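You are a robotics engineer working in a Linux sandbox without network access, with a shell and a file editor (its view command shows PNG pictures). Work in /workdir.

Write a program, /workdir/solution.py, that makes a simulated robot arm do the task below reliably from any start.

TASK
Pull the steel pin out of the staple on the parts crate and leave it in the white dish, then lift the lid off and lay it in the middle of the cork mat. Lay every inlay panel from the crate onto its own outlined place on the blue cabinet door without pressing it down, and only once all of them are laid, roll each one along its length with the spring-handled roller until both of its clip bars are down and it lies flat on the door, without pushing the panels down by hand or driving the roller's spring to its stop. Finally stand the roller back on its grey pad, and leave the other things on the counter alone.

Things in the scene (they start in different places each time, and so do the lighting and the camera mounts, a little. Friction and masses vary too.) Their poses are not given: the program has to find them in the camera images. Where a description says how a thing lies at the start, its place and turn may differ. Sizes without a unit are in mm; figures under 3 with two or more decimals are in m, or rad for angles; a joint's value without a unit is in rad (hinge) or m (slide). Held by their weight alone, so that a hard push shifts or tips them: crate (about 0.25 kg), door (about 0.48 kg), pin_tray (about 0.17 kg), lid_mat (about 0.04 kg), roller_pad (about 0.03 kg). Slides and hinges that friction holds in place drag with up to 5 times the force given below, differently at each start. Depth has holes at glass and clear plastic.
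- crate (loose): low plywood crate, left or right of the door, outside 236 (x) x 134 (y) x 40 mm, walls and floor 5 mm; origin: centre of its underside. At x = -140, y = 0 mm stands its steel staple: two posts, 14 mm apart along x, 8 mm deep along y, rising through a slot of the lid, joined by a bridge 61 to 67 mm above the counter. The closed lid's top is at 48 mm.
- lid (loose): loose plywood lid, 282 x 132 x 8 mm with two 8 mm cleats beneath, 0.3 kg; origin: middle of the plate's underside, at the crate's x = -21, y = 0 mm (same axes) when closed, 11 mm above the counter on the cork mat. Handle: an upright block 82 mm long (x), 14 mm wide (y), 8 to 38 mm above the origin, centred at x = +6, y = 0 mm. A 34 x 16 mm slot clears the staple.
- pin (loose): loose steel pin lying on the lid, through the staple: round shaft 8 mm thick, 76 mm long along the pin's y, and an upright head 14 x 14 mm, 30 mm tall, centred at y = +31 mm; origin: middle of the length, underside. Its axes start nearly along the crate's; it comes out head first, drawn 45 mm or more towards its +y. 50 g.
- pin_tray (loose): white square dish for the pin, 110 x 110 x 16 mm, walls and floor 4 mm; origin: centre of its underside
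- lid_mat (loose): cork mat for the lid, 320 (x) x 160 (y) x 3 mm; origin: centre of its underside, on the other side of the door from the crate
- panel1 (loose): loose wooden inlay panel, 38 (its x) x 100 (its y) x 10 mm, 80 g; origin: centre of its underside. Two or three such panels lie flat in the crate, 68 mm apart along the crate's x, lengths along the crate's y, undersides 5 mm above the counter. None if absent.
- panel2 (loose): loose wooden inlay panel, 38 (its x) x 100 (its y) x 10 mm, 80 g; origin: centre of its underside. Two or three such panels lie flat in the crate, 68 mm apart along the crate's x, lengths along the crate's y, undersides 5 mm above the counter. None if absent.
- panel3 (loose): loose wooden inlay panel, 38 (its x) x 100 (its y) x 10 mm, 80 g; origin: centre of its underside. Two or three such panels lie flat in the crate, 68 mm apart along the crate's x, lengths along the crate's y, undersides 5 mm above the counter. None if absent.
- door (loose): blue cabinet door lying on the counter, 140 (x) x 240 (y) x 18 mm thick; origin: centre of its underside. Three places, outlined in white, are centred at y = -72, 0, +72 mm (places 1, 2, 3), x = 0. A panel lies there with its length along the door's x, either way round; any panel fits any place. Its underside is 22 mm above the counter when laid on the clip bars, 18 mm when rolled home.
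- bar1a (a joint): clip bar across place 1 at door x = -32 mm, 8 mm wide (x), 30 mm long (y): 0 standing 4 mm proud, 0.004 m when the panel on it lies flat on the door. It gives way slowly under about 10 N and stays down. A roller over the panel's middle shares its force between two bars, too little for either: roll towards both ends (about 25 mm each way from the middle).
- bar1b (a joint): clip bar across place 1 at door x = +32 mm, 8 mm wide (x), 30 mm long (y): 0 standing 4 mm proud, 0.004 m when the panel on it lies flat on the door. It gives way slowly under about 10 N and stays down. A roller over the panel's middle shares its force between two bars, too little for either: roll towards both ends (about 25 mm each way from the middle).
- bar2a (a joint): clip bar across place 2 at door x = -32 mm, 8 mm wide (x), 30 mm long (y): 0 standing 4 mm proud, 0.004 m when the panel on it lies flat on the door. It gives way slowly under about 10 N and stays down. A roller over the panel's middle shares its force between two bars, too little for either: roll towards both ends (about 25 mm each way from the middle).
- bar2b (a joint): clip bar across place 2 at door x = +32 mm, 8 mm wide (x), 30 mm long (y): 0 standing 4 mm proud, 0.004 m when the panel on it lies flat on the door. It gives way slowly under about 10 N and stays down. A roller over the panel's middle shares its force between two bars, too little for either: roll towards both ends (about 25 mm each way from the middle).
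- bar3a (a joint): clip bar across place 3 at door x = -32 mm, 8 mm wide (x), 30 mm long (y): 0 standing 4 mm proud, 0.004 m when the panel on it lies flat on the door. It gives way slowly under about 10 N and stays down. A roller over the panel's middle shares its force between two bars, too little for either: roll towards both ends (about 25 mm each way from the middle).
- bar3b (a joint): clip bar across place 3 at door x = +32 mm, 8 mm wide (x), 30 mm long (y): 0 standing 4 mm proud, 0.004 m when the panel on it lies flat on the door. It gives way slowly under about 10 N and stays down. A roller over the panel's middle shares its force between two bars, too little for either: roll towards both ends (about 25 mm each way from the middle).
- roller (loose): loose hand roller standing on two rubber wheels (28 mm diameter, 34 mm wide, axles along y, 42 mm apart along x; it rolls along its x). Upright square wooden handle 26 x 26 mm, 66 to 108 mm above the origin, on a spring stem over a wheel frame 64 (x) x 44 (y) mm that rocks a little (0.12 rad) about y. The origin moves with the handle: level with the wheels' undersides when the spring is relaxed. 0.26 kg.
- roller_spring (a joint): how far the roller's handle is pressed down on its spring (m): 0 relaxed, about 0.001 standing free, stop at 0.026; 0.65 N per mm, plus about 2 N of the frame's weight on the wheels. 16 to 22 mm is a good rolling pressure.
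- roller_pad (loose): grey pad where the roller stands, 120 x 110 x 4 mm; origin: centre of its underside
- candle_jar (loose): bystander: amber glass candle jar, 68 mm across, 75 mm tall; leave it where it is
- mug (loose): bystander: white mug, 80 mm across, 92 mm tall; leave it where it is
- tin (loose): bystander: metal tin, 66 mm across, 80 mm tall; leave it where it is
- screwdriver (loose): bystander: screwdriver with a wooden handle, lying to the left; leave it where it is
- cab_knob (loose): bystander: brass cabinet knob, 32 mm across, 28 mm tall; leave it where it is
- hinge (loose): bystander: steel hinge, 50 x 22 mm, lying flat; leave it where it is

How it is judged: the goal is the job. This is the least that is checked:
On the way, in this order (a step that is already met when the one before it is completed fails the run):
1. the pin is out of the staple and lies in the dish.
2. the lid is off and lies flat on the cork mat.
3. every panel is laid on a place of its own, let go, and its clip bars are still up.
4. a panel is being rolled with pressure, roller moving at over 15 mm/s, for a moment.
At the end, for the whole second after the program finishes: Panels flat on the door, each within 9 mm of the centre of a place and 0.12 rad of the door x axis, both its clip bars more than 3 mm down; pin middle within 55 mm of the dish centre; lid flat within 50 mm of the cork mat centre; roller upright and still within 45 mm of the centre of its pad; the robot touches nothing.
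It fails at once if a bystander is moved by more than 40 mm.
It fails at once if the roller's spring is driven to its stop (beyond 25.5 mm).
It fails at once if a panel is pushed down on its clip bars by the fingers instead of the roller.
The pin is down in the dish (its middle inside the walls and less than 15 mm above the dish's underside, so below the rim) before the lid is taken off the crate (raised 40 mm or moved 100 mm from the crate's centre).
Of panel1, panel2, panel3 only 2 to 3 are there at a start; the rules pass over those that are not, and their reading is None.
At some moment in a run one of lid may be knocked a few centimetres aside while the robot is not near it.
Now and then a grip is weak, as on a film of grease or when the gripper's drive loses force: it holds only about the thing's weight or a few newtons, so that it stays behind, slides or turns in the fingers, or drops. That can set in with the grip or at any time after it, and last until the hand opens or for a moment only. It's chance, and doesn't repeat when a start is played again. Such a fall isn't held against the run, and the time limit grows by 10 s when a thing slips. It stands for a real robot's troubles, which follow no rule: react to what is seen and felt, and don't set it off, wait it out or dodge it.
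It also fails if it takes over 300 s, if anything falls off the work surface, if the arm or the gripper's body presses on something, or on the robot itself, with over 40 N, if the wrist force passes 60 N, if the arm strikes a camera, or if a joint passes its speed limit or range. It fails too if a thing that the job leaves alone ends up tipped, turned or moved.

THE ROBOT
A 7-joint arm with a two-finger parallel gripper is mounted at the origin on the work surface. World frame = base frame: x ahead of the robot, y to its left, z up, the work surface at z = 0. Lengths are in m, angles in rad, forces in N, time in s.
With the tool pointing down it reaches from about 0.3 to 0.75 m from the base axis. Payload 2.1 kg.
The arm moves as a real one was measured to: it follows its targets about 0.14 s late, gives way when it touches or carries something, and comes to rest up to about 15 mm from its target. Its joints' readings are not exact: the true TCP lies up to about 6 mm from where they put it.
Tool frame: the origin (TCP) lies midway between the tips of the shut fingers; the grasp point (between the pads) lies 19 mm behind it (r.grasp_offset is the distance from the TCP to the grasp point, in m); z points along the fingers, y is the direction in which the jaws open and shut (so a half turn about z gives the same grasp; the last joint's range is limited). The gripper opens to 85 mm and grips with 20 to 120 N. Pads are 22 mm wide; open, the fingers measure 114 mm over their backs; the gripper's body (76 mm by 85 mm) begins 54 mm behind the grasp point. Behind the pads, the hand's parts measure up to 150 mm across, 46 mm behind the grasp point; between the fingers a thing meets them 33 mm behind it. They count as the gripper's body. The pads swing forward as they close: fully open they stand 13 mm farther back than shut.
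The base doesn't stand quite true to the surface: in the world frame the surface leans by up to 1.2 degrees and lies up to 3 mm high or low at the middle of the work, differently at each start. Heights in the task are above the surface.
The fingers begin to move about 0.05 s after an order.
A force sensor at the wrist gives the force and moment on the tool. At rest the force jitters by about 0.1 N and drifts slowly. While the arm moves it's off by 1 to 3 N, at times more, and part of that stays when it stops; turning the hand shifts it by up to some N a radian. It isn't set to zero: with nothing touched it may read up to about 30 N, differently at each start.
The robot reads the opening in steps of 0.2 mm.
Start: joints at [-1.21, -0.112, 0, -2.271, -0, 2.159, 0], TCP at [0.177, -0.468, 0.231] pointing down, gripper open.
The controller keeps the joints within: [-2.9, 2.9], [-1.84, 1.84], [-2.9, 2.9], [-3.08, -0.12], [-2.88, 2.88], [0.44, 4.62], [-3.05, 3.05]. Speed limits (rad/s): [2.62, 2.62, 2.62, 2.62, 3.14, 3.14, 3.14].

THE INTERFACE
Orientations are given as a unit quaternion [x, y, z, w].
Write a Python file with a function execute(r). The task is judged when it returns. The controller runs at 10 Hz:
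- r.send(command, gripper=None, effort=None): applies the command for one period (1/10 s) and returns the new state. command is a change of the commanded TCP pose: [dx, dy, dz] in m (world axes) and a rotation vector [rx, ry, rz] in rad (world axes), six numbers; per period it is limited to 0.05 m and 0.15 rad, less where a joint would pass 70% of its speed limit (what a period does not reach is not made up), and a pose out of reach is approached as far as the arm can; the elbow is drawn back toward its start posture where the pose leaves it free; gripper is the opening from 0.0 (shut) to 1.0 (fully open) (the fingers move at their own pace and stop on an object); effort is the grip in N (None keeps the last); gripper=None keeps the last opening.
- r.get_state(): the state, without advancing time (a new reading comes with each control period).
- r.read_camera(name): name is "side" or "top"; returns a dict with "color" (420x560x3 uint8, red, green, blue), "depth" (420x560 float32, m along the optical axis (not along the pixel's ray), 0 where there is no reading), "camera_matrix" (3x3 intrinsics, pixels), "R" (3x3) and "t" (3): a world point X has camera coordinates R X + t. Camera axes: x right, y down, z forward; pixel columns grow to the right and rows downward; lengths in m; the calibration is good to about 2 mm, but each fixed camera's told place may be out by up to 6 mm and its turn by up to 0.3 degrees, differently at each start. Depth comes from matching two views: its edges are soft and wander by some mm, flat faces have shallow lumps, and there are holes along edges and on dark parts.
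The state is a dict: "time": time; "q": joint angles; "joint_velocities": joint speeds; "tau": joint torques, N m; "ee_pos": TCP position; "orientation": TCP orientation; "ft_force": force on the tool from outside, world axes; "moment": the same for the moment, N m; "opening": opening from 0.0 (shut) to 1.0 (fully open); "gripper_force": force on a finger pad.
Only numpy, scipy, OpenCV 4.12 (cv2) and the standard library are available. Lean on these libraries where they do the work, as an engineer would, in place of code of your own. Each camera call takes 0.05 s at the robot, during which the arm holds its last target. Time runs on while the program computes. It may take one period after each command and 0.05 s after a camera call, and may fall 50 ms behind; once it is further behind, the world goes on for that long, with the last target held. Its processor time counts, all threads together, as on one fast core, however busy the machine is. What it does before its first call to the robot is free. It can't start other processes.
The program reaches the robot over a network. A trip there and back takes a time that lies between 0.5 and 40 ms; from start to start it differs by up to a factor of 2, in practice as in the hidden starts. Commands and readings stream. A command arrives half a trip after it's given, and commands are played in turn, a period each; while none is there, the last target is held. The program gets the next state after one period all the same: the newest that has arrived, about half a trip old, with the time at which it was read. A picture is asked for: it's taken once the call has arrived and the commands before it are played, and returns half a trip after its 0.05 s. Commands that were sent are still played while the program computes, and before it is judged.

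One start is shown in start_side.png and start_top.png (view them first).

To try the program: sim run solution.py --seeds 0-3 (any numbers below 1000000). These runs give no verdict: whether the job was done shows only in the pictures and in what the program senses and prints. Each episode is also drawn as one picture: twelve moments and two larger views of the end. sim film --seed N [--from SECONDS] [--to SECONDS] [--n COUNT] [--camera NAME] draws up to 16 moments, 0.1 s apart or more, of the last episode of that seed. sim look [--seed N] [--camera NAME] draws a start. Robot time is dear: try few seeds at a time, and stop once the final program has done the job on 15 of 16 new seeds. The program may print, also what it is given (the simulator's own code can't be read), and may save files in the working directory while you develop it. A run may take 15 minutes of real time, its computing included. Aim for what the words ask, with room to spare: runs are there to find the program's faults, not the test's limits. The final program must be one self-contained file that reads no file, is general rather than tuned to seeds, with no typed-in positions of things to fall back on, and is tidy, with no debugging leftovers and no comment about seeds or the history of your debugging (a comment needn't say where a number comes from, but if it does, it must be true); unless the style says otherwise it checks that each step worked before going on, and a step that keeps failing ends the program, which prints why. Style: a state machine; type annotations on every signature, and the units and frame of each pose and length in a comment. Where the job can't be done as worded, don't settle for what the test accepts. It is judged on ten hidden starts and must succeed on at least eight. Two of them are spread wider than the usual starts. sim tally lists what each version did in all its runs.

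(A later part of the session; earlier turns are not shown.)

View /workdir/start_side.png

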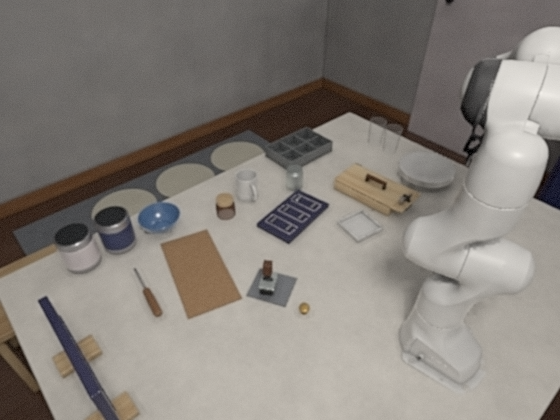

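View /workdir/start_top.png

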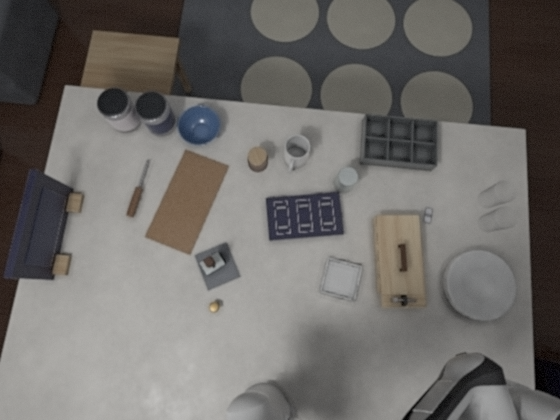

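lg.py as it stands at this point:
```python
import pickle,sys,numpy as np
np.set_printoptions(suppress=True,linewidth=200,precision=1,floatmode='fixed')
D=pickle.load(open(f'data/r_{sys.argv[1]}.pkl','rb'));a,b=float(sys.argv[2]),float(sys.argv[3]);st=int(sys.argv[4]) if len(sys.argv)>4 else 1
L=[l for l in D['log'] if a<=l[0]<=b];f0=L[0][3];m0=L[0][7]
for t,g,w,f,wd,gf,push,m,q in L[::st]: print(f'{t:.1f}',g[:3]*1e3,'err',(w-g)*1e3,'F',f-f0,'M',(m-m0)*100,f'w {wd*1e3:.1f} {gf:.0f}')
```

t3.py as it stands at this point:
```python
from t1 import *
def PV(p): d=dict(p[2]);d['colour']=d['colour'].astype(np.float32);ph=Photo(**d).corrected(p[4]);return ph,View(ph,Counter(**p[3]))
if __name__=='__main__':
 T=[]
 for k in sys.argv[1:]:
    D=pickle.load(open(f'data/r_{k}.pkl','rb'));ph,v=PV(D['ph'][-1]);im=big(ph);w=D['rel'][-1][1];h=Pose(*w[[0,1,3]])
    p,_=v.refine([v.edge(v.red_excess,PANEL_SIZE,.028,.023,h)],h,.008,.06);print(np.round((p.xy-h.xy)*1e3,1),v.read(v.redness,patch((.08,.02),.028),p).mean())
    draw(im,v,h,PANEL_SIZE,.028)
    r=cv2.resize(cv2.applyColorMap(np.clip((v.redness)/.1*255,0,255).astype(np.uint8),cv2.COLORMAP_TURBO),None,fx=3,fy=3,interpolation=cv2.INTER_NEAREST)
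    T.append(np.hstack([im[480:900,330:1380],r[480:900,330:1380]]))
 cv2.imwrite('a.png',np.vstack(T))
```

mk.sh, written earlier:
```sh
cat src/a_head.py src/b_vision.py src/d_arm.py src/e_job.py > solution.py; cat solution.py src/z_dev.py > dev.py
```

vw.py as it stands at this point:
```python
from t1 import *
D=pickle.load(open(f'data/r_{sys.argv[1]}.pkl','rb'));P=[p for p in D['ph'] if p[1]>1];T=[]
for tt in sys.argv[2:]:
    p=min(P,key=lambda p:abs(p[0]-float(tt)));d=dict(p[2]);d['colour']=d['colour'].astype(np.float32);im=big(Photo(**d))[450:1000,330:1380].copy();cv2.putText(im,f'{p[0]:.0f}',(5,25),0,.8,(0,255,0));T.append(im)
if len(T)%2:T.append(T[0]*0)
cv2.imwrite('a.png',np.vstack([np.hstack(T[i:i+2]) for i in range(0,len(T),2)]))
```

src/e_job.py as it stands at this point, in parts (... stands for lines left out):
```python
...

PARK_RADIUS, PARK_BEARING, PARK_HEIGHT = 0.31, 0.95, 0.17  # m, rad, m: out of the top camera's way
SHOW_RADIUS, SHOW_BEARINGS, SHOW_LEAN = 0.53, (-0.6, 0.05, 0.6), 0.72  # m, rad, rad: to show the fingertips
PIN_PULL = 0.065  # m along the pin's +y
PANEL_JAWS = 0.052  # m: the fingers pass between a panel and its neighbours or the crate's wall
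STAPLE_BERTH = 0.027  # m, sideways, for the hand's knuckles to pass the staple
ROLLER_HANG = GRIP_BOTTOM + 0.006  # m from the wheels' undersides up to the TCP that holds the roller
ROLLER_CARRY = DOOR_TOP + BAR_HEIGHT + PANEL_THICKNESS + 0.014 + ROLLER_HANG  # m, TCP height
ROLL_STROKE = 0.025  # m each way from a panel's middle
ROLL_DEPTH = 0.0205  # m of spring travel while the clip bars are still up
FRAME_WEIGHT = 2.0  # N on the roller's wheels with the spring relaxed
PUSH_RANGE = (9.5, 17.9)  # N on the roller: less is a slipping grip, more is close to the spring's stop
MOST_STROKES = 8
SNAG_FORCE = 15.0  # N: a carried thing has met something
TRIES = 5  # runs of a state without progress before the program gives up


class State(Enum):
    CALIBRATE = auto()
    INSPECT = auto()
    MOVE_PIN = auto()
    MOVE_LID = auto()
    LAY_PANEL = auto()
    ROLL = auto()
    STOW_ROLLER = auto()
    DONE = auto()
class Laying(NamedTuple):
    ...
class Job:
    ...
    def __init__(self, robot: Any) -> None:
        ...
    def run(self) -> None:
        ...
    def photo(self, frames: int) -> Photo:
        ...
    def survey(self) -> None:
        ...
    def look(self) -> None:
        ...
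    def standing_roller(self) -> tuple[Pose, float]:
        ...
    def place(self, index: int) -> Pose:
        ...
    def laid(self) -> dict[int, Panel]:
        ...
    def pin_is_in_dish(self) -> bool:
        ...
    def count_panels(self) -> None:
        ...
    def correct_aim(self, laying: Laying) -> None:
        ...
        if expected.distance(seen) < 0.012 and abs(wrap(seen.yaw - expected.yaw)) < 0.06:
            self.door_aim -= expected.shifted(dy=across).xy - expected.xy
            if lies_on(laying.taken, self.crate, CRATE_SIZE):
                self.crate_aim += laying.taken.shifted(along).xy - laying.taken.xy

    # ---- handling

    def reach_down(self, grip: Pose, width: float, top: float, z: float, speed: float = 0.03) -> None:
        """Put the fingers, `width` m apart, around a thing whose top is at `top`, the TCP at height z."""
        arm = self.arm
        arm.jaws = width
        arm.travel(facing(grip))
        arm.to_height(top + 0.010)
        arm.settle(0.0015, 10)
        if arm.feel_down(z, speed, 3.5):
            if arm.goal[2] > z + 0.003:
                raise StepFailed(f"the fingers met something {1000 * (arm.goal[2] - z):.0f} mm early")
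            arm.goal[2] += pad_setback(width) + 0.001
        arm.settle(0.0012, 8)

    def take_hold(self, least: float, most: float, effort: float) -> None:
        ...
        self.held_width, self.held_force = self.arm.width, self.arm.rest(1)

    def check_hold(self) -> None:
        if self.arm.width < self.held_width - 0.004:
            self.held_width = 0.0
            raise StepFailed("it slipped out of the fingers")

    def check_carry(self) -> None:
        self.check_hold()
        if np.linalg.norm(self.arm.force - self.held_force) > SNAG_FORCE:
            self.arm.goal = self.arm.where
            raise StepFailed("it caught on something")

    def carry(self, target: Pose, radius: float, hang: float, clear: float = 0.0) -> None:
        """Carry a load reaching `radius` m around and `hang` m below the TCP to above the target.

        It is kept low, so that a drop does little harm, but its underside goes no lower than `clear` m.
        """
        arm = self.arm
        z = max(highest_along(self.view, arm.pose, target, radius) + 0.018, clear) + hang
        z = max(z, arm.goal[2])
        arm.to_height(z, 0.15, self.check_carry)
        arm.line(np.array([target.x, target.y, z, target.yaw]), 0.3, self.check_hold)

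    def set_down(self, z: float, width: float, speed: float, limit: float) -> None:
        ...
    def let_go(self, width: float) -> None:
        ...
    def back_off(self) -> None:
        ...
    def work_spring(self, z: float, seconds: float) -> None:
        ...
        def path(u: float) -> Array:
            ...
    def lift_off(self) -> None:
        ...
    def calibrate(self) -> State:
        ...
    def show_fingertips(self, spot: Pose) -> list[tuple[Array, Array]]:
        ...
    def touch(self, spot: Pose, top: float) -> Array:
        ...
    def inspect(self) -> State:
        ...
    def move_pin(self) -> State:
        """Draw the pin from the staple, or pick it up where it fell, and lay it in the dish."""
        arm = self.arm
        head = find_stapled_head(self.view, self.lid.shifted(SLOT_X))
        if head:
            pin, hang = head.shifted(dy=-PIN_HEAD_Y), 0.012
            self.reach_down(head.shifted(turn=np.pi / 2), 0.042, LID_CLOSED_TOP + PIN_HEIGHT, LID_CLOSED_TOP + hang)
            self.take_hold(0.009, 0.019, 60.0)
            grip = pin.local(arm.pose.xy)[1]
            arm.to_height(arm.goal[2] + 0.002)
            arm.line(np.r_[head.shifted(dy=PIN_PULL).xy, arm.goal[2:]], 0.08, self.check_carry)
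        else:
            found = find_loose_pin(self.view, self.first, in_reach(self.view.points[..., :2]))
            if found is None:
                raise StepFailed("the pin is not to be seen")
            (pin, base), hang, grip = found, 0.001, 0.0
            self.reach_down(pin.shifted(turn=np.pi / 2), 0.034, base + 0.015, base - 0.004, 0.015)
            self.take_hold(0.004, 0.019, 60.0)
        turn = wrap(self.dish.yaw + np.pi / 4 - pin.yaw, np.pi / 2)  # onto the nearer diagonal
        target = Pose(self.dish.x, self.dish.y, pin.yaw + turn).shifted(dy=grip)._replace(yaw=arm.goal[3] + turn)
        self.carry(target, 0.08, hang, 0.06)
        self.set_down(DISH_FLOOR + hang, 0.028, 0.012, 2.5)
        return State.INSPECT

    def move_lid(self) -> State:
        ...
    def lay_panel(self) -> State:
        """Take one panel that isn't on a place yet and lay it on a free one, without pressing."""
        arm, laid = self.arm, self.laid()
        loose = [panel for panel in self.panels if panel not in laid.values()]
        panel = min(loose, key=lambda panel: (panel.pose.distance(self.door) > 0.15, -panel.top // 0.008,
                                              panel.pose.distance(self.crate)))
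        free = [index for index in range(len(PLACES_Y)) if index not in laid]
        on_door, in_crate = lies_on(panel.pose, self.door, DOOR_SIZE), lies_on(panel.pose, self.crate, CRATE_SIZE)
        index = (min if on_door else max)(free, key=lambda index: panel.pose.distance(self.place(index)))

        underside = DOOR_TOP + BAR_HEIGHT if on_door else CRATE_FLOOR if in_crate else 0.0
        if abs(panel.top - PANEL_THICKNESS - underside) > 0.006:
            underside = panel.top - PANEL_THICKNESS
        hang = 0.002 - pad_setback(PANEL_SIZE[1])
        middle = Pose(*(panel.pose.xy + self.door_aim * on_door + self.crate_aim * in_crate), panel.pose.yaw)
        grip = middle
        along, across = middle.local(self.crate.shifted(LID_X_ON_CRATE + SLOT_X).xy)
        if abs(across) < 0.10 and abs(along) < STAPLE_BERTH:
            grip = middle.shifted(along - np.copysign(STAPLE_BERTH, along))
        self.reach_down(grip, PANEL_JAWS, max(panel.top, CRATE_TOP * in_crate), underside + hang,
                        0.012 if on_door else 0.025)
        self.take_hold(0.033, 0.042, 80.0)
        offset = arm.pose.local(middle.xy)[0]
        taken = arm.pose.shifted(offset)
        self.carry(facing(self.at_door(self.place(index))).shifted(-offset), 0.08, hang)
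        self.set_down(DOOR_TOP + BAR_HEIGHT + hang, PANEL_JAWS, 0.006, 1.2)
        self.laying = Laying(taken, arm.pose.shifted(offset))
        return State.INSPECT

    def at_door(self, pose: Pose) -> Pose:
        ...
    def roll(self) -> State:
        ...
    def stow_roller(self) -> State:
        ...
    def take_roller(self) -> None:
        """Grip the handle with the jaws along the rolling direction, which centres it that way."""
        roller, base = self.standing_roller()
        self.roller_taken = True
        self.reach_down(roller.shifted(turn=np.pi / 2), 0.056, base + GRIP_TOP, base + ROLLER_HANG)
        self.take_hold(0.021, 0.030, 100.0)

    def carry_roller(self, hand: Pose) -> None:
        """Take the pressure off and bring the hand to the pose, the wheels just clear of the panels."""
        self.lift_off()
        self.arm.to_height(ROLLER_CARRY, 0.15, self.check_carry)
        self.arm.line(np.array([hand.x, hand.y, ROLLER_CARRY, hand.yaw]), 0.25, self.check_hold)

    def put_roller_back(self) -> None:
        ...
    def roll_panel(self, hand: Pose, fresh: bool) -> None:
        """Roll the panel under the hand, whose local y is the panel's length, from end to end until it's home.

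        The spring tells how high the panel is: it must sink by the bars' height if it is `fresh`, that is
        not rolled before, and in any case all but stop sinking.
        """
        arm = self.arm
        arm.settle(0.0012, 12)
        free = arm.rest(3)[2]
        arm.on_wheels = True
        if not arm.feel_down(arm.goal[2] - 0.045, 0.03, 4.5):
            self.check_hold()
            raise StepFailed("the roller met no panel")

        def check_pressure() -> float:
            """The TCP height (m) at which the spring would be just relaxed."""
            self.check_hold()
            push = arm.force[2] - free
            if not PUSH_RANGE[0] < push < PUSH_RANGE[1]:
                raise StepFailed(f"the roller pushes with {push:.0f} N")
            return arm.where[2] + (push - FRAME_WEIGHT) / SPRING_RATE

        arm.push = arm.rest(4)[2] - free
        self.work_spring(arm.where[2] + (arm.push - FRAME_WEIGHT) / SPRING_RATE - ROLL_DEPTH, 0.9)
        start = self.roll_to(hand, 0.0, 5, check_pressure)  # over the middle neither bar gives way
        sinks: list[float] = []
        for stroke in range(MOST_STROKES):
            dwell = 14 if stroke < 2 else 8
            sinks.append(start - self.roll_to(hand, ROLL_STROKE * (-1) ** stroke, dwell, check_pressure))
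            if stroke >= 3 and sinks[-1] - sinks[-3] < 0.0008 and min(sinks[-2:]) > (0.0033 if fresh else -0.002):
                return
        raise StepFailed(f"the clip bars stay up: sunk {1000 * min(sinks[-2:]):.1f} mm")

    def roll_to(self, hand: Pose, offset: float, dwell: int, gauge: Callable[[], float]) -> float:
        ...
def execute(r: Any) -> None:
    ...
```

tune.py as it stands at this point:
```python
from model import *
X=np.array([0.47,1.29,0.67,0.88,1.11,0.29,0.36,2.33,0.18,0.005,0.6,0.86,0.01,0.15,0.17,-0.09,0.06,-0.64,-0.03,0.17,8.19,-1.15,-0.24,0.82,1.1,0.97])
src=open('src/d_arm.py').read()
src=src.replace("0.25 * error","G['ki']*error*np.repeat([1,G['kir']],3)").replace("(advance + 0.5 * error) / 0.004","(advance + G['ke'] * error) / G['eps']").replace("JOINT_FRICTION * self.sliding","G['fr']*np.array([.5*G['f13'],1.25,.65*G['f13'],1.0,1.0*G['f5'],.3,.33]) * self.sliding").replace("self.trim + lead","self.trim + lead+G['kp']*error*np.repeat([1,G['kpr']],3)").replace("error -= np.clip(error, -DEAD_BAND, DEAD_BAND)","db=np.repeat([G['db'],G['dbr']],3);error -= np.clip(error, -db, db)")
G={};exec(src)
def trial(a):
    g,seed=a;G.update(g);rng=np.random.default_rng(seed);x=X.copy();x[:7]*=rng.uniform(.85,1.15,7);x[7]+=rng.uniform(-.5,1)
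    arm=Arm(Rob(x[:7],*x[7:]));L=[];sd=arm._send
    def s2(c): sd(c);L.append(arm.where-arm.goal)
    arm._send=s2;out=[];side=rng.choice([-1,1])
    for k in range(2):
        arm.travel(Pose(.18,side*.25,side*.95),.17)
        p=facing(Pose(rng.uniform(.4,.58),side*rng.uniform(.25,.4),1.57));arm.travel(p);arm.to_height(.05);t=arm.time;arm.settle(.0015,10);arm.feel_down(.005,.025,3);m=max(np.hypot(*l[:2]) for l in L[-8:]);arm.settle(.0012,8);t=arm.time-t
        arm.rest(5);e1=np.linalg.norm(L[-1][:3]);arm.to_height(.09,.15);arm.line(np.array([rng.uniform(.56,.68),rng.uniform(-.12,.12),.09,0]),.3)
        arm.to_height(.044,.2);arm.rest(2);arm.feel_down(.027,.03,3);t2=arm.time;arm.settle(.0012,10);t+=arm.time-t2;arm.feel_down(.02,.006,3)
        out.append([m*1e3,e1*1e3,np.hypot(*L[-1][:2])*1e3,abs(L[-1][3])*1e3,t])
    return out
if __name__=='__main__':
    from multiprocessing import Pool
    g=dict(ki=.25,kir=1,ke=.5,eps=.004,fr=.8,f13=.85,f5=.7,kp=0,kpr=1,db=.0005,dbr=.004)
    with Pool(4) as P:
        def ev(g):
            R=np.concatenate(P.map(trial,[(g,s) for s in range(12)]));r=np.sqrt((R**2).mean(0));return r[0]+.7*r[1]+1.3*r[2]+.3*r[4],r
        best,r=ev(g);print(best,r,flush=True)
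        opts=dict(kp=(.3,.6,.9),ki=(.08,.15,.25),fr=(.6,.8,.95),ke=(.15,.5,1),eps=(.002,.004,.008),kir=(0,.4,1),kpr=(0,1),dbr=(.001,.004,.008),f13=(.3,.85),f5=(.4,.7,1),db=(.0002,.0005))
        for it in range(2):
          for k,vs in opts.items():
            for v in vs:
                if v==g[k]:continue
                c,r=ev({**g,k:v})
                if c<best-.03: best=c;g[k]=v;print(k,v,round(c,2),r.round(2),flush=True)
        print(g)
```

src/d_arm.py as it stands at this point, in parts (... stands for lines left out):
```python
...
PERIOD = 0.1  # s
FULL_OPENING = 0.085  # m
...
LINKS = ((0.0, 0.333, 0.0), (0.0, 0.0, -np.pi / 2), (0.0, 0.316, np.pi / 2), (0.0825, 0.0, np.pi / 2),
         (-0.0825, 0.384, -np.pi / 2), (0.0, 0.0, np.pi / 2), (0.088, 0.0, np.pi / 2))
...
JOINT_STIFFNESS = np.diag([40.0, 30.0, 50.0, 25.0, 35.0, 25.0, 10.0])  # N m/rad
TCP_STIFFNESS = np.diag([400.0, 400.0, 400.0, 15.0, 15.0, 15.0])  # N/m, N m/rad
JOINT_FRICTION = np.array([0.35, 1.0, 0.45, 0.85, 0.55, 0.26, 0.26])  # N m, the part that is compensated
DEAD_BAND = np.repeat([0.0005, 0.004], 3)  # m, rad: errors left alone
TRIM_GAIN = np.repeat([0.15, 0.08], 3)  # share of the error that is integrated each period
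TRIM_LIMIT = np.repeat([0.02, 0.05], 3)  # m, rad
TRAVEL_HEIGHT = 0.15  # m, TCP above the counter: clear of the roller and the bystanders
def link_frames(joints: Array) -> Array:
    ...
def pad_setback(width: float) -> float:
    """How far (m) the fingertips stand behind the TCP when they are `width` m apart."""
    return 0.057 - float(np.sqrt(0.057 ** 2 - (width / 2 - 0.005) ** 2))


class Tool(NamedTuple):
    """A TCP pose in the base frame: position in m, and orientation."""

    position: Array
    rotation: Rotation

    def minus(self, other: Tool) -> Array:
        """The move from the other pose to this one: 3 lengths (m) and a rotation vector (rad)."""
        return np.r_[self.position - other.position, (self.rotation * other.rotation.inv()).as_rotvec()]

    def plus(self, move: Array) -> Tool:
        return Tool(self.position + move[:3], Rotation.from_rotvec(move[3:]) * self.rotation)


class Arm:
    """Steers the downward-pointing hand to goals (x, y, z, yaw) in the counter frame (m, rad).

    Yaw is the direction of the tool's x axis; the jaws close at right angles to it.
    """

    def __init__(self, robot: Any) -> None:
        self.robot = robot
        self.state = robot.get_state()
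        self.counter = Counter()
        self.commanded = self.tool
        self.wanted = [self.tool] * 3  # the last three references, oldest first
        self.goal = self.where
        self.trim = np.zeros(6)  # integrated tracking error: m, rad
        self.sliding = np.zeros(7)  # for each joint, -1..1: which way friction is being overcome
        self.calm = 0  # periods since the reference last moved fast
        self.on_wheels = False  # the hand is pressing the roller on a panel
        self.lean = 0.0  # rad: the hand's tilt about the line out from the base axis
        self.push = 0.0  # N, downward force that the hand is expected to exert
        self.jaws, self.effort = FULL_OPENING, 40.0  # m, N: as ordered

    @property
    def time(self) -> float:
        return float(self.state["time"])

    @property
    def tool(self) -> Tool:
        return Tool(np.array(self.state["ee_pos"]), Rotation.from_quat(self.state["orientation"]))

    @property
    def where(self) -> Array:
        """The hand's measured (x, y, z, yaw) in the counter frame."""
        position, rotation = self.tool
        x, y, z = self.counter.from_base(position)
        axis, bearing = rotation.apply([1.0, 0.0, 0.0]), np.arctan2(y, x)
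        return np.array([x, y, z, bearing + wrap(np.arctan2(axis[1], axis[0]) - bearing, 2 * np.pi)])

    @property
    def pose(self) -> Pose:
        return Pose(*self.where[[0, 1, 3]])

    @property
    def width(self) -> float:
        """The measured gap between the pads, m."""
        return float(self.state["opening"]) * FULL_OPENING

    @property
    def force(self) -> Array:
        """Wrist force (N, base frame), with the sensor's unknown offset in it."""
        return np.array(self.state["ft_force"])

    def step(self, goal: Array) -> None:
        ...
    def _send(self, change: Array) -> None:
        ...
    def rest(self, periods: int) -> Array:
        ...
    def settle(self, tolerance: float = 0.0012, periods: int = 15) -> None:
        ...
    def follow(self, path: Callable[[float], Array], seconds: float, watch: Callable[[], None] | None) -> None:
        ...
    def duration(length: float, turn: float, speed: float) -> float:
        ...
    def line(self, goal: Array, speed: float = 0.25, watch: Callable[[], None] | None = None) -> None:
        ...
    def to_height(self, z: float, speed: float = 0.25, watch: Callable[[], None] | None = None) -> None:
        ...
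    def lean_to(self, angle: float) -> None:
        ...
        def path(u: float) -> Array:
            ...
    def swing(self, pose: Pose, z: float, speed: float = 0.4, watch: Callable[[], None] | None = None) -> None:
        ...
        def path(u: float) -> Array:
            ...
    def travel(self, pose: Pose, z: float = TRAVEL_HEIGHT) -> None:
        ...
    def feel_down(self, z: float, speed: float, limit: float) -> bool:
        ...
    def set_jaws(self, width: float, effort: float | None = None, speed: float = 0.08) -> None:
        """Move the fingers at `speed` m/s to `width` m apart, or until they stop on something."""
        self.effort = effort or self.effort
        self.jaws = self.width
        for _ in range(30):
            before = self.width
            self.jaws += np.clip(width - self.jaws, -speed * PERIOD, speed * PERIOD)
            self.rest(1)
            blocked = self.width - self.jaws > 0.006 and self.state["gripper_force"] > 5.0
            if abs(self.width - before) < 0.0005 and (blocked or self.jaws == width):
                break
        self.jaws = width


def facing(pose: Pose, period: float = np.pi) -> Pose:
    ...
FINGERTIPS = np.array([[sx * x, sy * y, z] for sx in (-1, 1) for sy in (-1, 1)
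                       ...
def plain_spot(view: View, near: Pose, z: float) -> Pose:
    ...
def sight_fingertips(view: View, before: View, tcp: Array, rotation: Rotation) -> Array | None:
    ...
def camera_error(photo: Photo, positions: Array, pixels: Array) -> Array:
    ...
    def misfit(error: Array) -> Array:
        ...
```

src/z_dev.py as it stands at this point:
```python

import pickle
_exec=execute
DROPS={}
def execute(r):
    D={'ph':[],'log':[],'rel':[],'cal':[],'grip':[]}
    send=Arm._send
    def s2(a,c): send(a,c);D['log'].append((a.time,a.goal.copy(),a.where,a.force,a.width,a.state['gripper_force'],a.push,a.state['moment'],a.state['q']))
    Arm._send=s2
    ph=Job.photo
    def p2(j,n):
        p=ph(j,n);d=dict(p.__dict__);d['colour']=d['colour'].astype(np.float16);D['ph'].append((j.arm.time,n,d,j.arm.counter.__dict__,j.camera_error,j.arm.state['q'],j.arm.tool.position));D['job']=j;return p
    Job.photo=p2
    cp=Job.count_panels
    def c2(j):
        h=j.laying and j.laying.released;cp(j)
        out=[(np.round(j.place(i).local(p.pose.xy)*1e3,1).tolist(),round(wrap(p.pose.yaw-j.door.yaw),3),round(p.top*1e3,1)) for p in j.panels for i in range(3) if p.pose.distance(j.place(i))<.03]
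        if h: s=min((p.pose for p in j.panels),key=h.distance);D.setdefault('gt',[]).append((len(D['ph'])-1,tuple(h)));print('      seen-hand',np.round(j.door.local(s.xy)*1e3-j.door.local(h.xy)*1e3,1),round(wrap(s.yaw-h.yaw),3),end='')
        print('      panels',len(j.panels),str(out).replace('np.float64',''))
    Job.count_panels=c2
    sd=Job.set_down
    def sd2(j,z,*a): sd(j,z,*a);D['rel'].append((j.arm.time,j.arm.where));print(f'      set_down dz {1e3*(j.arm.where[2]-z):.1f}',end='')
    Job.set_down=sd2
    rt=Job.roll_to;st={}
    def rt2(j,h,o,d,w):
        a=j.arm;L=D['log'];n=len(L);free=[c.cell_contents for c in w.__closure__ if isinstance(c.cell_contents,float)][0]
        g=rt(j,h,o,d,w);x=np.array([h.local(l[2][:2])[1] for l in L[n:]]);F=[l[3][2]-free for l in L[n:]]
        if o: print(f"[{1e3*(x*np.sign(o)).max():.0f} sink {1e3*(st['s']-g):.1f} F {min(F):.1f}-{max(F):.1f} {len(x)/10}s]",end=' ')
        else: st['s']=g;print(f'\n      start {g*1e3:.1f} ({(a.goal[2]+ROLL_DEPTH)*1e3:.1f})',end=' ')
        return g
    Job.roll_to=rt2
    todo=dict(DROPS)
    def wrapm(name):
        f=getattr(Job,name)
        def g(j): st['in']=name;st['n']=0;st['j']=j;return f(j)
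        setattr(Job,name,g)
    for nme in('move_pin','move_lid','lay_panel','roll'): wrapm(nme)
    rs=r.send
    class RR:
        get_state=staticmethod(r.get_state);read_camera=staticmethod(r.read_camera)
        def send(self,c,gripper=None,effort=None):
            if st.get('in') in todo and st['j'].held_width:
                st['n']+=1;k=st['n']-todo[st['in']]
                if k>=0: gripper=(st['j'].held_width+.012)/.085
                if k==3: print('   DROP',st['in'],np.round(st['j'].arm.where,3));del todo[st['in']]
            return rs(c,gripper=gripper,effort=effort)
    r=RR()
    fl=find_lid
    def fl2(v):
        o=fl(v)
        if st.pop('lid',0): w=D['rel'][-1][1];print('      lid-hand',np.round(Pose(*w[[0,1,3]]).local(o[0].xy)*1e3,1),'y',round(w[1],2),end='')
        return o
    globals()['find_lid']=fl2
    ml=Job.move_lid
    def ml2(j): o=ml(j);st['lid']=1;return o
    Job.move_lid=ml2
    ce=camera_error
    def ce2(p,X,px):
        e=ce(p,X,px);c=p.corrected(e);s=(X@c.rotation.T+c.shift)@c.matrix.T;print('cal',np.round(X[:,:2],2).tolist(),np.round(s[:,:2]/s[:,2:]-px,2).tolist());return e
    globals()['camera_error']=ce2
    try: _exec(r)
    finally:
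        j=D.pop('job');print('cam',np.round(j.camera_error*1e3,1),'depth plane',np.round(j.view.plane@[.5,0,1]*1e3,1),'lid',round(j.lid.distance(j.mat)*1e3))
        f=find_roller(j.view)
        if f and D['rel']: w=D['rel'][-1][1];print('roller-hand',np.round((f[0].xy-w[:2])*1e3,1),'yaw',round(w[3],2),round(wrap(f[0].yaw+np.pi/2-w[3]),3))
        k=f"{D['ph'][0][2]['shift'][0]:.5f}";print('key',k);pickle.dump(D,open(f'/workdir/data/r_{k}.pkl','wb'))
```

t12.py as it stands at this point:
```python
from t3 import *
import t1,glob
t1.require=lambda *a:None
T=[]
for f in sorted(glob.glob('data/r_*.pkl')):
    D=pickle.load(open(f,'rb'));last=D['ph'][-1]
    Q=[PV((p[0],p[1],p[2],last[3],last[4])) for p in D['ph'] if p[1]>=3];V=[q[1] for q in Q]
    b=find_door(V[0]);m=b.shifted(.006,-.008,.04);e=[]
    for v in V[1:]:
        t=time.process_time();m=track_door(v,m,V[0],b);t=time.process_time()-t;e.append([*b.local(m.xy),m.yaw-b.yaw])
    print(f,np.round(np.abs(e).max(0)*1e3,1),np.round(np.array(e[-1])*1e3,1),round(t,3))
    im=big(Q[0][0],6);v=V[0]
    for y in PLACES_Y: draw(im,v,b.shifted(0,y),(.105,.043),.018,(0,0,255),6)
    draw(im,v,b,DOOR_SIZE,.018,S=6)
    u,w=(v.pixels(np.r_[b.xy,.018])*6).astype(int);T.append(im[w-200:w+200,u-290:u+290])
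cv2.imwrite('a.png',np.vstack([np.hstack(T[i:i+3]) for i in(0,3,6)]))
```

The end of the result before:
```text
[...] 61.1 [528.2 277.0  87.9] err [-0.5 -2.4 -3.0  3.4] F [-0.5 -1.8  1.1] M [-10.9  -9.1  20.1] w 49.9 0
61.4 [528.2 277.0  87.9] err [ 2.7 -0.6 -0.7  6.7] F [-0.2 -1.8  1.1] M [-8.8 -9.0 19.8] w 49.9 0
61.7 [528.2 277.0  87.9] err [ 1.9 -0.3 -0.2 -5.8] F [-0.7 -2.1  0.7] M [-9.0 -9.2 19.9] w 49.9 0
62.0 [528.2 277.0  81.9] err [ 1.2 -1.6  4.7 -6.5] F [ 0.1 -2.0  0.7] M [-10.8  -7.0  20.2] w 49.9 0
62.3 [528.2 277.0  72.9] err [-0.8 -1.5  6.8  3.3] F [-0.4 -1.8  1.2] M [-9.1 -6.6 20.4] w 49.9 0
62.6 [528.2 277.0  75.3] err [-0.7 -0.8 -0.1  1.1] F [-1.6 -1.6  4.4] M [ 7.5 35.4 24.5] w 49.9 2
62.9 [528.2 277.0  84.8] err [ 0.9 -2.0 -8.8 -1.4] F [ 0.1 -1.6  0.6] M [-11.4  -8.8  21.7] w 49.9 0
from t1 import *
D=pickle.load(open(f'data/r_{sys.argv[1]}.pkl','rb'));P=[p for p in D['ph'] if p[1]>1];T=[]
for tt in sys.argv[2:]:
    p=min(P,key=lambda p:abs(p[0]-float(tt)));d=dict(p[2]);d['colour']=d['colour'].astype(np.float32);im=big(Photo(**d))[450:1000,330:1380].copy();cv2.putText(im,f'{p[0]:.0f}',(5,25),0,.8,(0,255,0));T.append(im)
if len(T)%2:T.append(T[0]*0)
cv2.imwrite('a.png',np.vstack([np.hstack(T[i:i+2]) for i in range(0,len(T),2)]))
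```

```bash
cd /workdir && sed -i 's/\[450:1000,330:1380\]/[450:1100,330:1380]/' vw.py; python3 vw.py -0.01063 29 40; cp a.png b.png; python3 vw.py -0.01477 28 39; python3 -c "
import cv2,numpy as np;cv2.imwrite('a.png',np.vstack([cv2.imread('b.png'),cv2.imread('a.png')]))"; python3 lg.py 0.00315 130.5 134 2 | cut -c1-130
```

View /workdir/a.png

```text
130.6 [ 505.1 -112.5   19.5] err [0.7 0.6 2.4 1.0] F [0.0 0.0 0.0] M [0.0 0.0 0.0] w 52.1 0
130.8 [ 505.1 -112.5   19.5] err [2.6 0.3 3.2 0.3] F [-0.4  0.3  0.1] M [-0.2  3.6  1.7] w 52.1 0
131.0 [ 505.1 -112.5   19.5] err [ 1.4  0.6  1.3 -0.4] F [-0.3  0.0  0.4] M [-1.2  2.7  3.2] w 52.1 0
131.2 [ 505.1 -112.5   19.5] err [ 0.4  1.0  0.5 -0.9] F [-0.2  0.1 -0.1] M [-0.7  3.2  1.9] w 52.1 0
131.4 [ 505.1 -112.5   14.5] err [ 0.4  1.1  5.1 -1.5] F [-0.2  0.3  0.5] M [-1.9  2.0  1.6] w 52.1 0
131.6 [ 505.1 -112.5    9.5] err [-0.4  1.2  6.0 -2.0] F [-0.4 -0.2  0.8] M [-0.1  2.7  1.3] w 52.1 0
131.8 [ 505.1 -112.5    4.5] err [-1.7  1.3  4.4 -2.4] F [ 0.0  0.4 -0.7] M [-0.7  4.2  2.3] w 52.1 0
132.0 [ 505.1 -112.5    0.3] err [-1.3  1.1  3.1 -2.7] F [-0.7  0.4 -0.0] M [-2.0  2.1  0.4] w 52.1 0
132.2 [ 505.1 -112.5    0.3] err [-0.8  0.9 -0.1 -2.9] F [-0.2  0.1 -0.0] M [-0.2  1.6  1.6] w 52.1 0
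132.4 [ 505.1 -112.5    0.3] err [-0.1  0.8 -0.2 -2.9] F [-0.1  0.2 -0.0] M [-2.1  2.9  2.3] w 52.1 0
132.6 [ 505.1 -112.5    0.3] err [ 0.2  0.8 -0.1 -2.8] F [-0.2  0.2  0.1] M [-1.5  1.8  1.0] w 39.4 0
132.8 [ 505.1 -112.5    0.3] err [ 0.6  0.6  0.0 -2.9] F [ 0.0 -0.2 -0.6] M [-8.6 -1.8  2.1] w 35.5 81
133.0 [ 505.1 -112.5    3.1] err [ 0.4  0.6 -3.1 -2.5] F [-0.4  0.3  0.2] M [-4.1  2.3  1.6] w 37.8 2
133.2 [ 505.1 -112.5   20.2] err [  2.1   0.1 -16.8   4.6] F [ 0.1 -0.4 -0.2] M [-3.5  7.9  0.3] w 37.8 2
133.4 [ 505.1 -112.5   40.9] err [  4.6   0.1 -20.5   6.6] F [ 1.1 -0.3 -0.4] M [-0.9  1.4  0.8] w 20.3 0
133.6 [ 505.1 -112.5   40.9] err [ 7.0  0.2 -0.2  6.9] F [-0.2  0.2  0.8] M [-2.3  3.0  1.7] w 0.0 0
133.8 [ 505.1 -112.5   40.9] err [3.9 0.8 2.0 6.2] F [-0.5  0.5 -0.1] M [-0.8  4.9  0.1] w 0.0 0
134.0 [ 505.1 -112.5   40.9] err [-0.8  1.7 -0.8  5.9] F [0.1 0.1 0.3] M [-0.1  6.1  1.4] w 0.0 0
```

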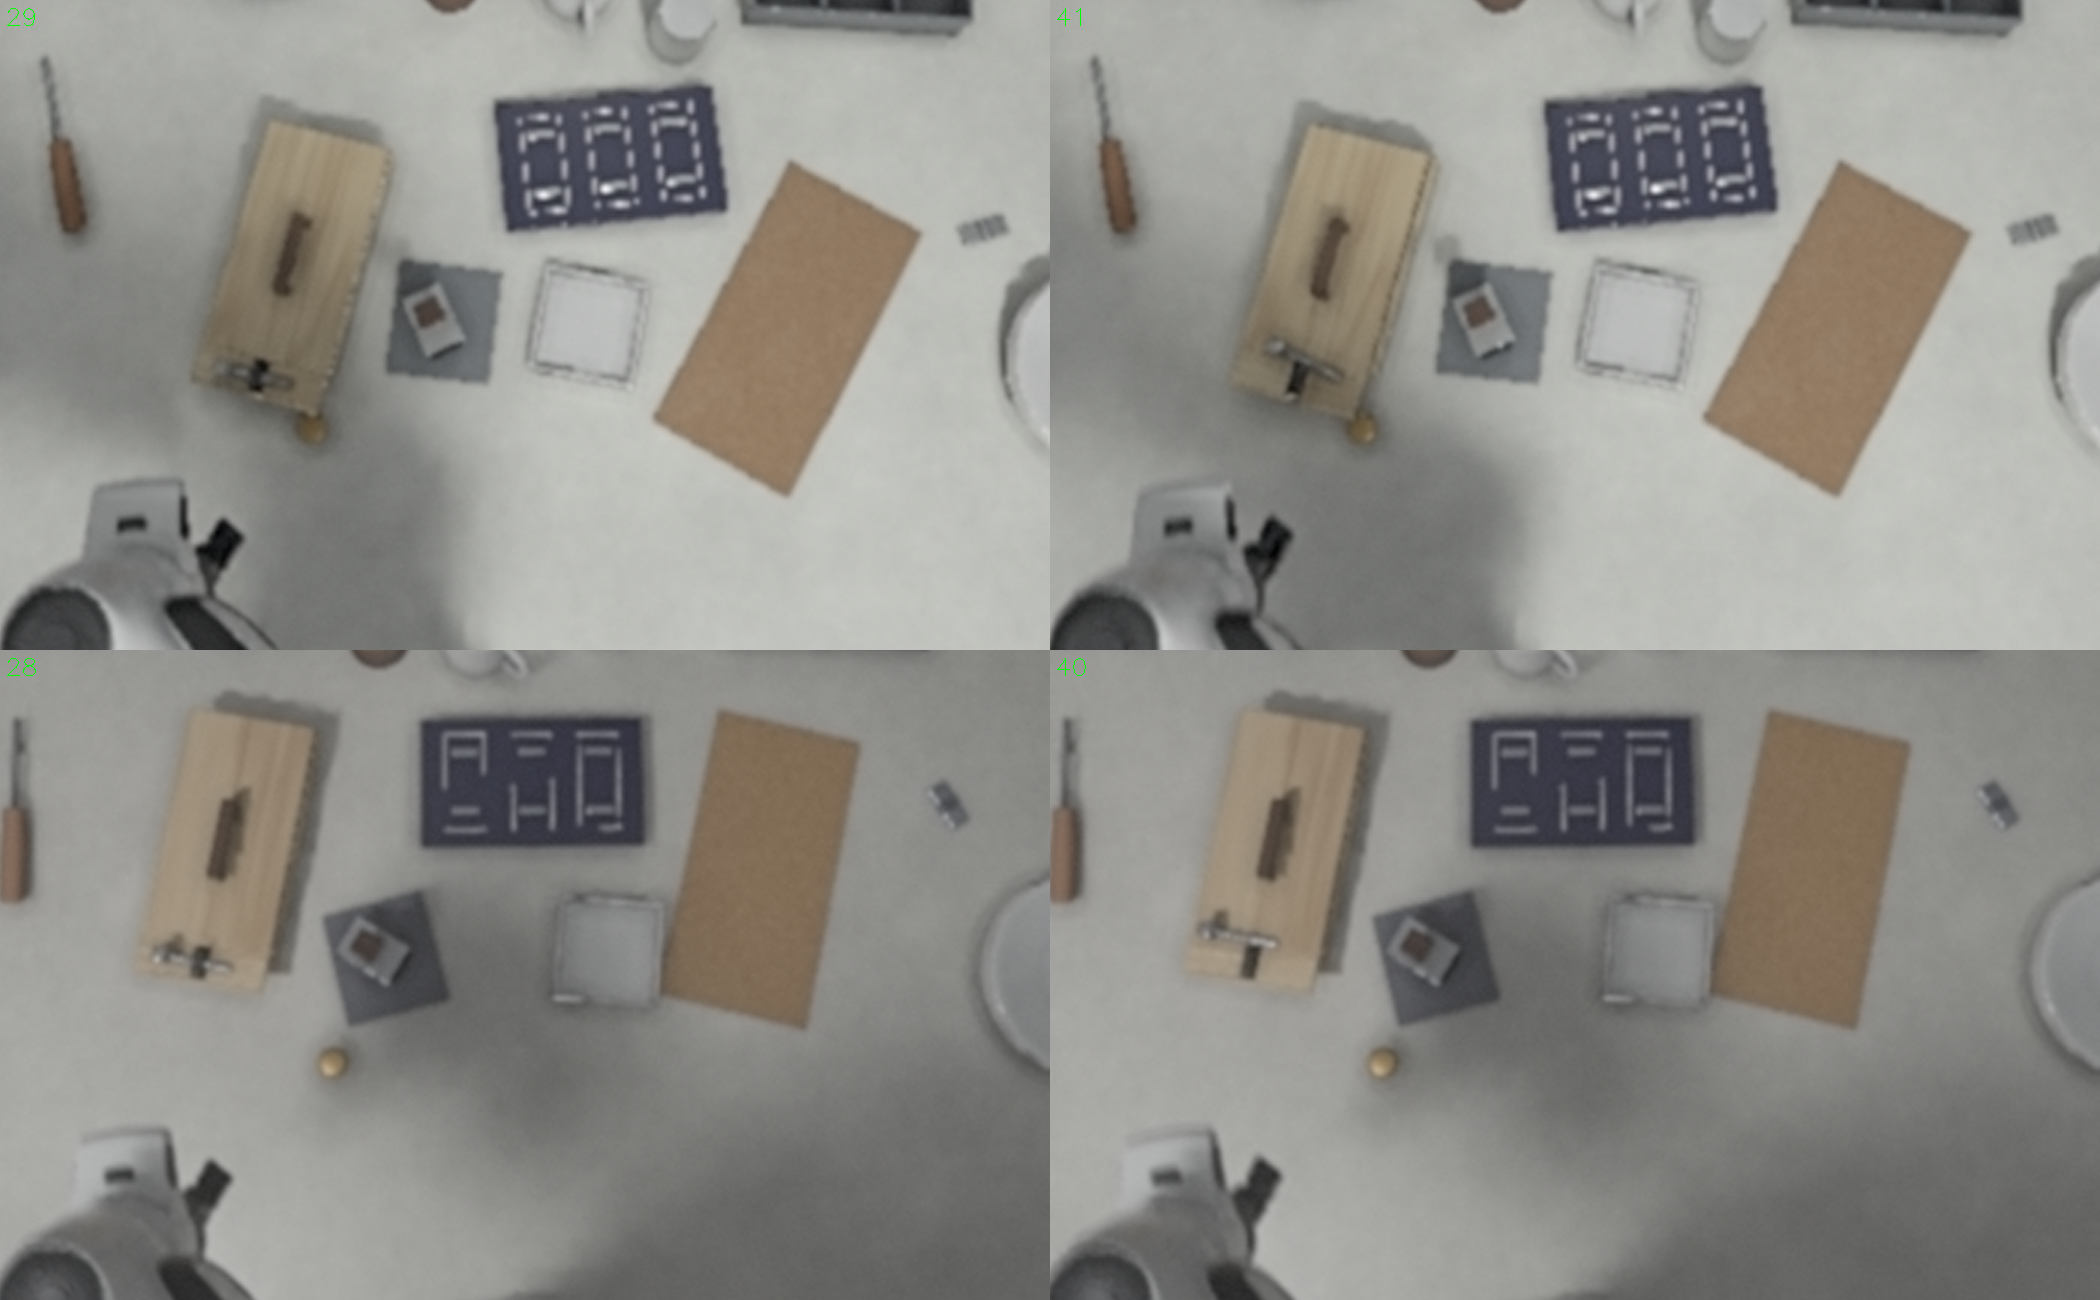

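```bash
cd /workdir && python3 - <<'E'
s=open('src/e_job.py').read()
def rep(a,b):
    global s
    assert s.count(a)==1,(s.count(a),a)
    s=s.replace(a,b)
rep('''ROLLER_CARRY = DOOR_TOP + BAR_HEIGHT + PANEL_THICKNESS + 0.014 + ROLLER_HANG  # m, TCP height
''','''ROLLER_STANDS = DOOR_TOP + PANEL_THICKNESS + ROLLER_HANG  # m, TCP height with the wheels on a panel that is home
ROLLER_CARRY = ROLLER_STANDS + BAR_HEIGHT + 0.014  # m, TCP height
''')
rep('''SNAG_FORCE = 15.0  # N: a carried thing has met something
''','''SNAG_FORCE = 15.0  # N: a carried thing has met something
BUMP_FORCE = 7.0  # N: a thing that is being lowered fast has met something
WEAK_GRIP = 12.0  # N on a pad: the grip has lost its force
''')
rep('''    def check_carry(self) -> None:
        self.check_hold()
''','''    def check_carry(self) -> None:
        """Watch a load that is still over its place, where it can be put straight back."""
        self.check_hold()
        if self.arm.grip_force < WEAK_GRIP:
            raise StepFailed("the grip is weak")
''')
rep('''        arm = self.arm
        arm.to_height(min(z + 0.022, arm.goal[2]), 0.2, self.check_hold)
''','''        arm, free = self.arm, self.arm.force[2]

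        def check_way() -> None:
            self.check_hold()
            if arm.force[2] - free > BUMP_FORCE:
                arm.goal = arm.where + [0.0, 0.0, 0.005, 0.0]
                raise StepFailed("it met something on the way down")
        arm.to_height(min(z + 0.022, arm.goal[2]), 0.2, check_way)
''')
rep('''    def reach_down(self''','''    def beside_staple(self, grip: Pose, reach: float) -> Pose:
        """The grip moved along its local x, if need be, so that a hand reaching `reach` m along y misses the staple."""
        along, across = grip.local(self.crate.shifted(LID_X_ON_CRATE + SLOT_X).xy)
        if abs(across) < reach and abs(along) < STAPLE_BERTH:
            return grip.shifted(along - np.copysign(STAPLE_BERTH, along))
        return grip

    def reach_down(self''')
rep('''        grip = middle
        along, across = middle.local(self.crate.shifted(LID_X_ON_CRATE + SLOT_X).xy)
        if abs(across) < 0.10 and abs(along) < STAPLE_BERTH:
            grip = middle.shifted(along - np.copysign(STAPLE_BERTH, along))
        self.reach_down(grip, PANEL_JAWS, max(panel.top, CRATE_TOP * in_crate), underside + hang,
                        0.012 if on_door else 0.025)
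''','''        self.reach_down(self.beside_staple(middle, 0.10), PANEL_JAWS, max(panel.top, CRATE_TOP * in_crate),
                        underside + hang, 0.012 if on_door else 0.025)
''')
rep('''        arm = self.arm
        head = find_stapled_head''','''        arm, self.crate = self.arm, self.lid.shifted(-LID_X_ON_CRATE)
        head = find_stapled_head''')
rep('''            found = find_loose_pin(self.view, self.first, in_reach(self.view.points[..., :2]))
''','''            handle = within(self.view, self.lid.shifted(HANDLE_X), (0.11, 0.055), self.lid_top + HANDLE_HEIGHT / 3)
            found = find_loose_pin(self.view, self.first, in_reach(self.view.points[..., :2]) & ~handle)
''')
rep('''            (pin, base), hang, grip = found, 0.001, 0.0
            self.reach_down(pin.shifted(turn=np.pi / 2), 0.034, base + 0.015, base - 0.004, 0.015)
            self.take_hold(0.004, 0.019, 60.0)
''','''            (pin, base), hang = found, 0.001
            self.reach_down(self.beside_staple(pin.shifted(turn=np.pi / 2), 0.045), 0.040, base + PIN_HEIGHT,
                            base - 0.005, 0.02)
            self.take_hold(0.004, 0.033, 60.0)
            grip = pin.local(arm.pose.xy)[1]
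''')
rep('''        if not arm.feel_down(arm.goal[2] - 0.045, 0.03, 4.5):
            self.check_hold()
            raise StepFailed("the roller met no panel")

        def check_pressure() -> float:
            """The TCP height (m) at which the spring would be just relaxed."""
            self.check_hold()
            push = arm.force[2] - free
            if not PUSH_RANGE[0] < push < PUSH_RANGE[1]:
                raise StepFailed(f"the roller pushes with {push:.0f} N")
            return arm.where[2] + (push - FRAME_WEIGHT) / SPRING_RATE

        arm.push = arm.rest(4)[2] - free
        self.work_spring(arm.where[2] + (arm.push - FRAME_WEIGHT) / SPRING_RATE - ROLL_DEPTH, 0.9)
        start''','''        arm.feel_down(ROLLER_STANDS - 0.027, 0.03, 4.5)

        def relaxed_height(push: float, least: float) -> float:
            """The TCP height (m) at which the spring would be just relaxed, given a push of at least `least` N."""
            self.check_hold()
            height = arm.where[2] + (push - FRAME_WEIGHT) / SPRING_RATE
            if push < least or height < ROLLER_STANDS - 0.008 or arm.grip_force < WEAK_GRIP:
                self.regrip_roller()
                raise StepFailed("the roller's handle slid in the fingers")
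            if push > PUSH_RANGE[1]:
                raise StepFailed(f"the roller pushes with {push:.0f} N")
            return height

        def check_pressure() -> float:
            return relaxed_height(arm.force[2] - free, PUSH_RANGE[0])

        arm.push = arm.rest(4)[2] - free
        self.work_spring(relaxed_height(arm.push, FRAME_WEIGHT) - ROLL_DEPTH, 0.9)
        start''')
rep('''    def carry_roller(self''','''    def regrip_roller(self) -> None:
        """Let the roller stand on the panel, caged by the fingers, and take hold of it afresh."""
        arm = self.arm
        arm.jaws, arm.goal[:2] = GRIP_SIDE + 0.008, arm.where[:2]
        self.work_spring(ROLLER_STANDS + BAR_HEIGHT / 2, 0.8)
        arm.push = 0.0
        arm.settle(0.002, 8)
        self.take_hold(0.021, 0.030, 100.0)

    def carry_roller(self''')
open('src/e_job.py','w').write(s)
s=open('src/d_arm.py').read()
rep('''    @property
    def force(self)''','''    @property
    def grip_force(self) -> float:
        """The force on a pad, N."""
        return float(self.state["gripper_force"])

    @property
    def force(self)''')
rep('''self.state["gripper_force"] > 5.0''','self.grip_force > 5.0')
open('src/d_arm.py','w').write(s)
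s=open('src/z_dev.py').read()
rep("free=[c.cell_contents for c in w.__closure__ if isinstance(c.cell_contents,float)][0]","free=[c.cell_contents for c in w.__closure__ if isinstance(c.cell_contents,float)][0]")
rep("st['n']+=1;k=st['n']-todo[st['in']]","st['n']+=1;k=st['n']-todo[st['in']][0]")
rep("(st['j'].held_width+.012)","(st['j'].held_width+todo[st['in']][1])")
open('src/z_dev.py','w').write(s)
E
sh mk.sh
cat > t13.py <<'E'
from t3 import *
import glob,t1
t1.require=lambda *a:None
for k in('-0.01063','-0.01477'):
    D=pickle.load(open(f'data/r_{k}.pkl','rb'));last=D['ph'][-1]
    Q=[PV((p[0],p[1],p[2],last[3],last[4])) for p in D['ph'] if p[1]>=3];f,v=Q[0][1],Q[2][1]
    lid,top=find_lid(v);h=within(v,lid.shifted(HANDLE_X),(.11,.055),top+.01)
    t=time.process_time();r=find_loose_pin(v,f,in_reach(v.points[...,:2])&~h);print(r,time.process_time()-t)
    if r: print(lid.shifted(SLOT_X).local(r[0].xy),wrap(r[0].yaw-lid.yaw),find_stapled_head(v,lid.shifted(SLOT_X)))
for f in sorted(glob.glob('data/r_*.pkl')):
    L=pickle.load(open(f,'rb'))['log'];ev=[(round(l[0],1),round(l[5]),round(l[4]*1e3,1)) for a,l in zip(L,L[1:]) if a[5]>35 and l[5]<30 and l[4]-a[4]<.003]
    print(f,ev)
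E
python3 t13.py
```

```text
(Pose(x=np.float64(0.4689000000000001), y=np.float64(-0.527), yaw=np.float64(1.2221237893226689)), 0.0036277519538998604) 0.07882424100000018
[ 0.24435457 -0.75805917] 1.3932916686070382 None
(Pose(x=np.float64(0.49593333333333334), y=np.float64(-0.12636666666666665), yaw=np.float64(0.013876595243234115)), 0.0015714712208136916) 0.021700626999999972
[ 0.15047179 -0.40394006] 0.17168459696777338 Pose(x=np.float64(0.43765779278766037), y=np.float64(0.33001927530032305), yaw=np.float64(-0.15780800172453935))
data/r_-0.00658.pkl []
data/r_-0.01063.pkl [(34.1, 4, 13.9)]
data/r_-0.01477.pkl []
data/r_-0.01877.pkl []
data/r_-0.02935.pkl [(33.4, 19, 13.5)]
data/r_-0.03568.pkl []
data/r_0.00315.pkl [(35.5, 25, 13.3), (132.9, 19, 37.3)]
data/r_0.01606.pkl []
data/r_0.01706.pkl [(89.8, 17, 37.3)]
data/r_0.02167.pkl []
data/r_0.03651.pkl []
data/r_0.04059.pkl [(45.5, 0, 14.8), (64.8, 0, 14.4), (82.5, 0, 38.2), (98.4, 0, 38.4), (108.0, 6, 37.7), (125.0, 0, 38.4), (184.7, 0, 27.3)]
data/r_0.06549.pkl [(36.7, 5, 13.9), (110.1, 21, 25.6)]
data/r_0.06712.pkl []
```

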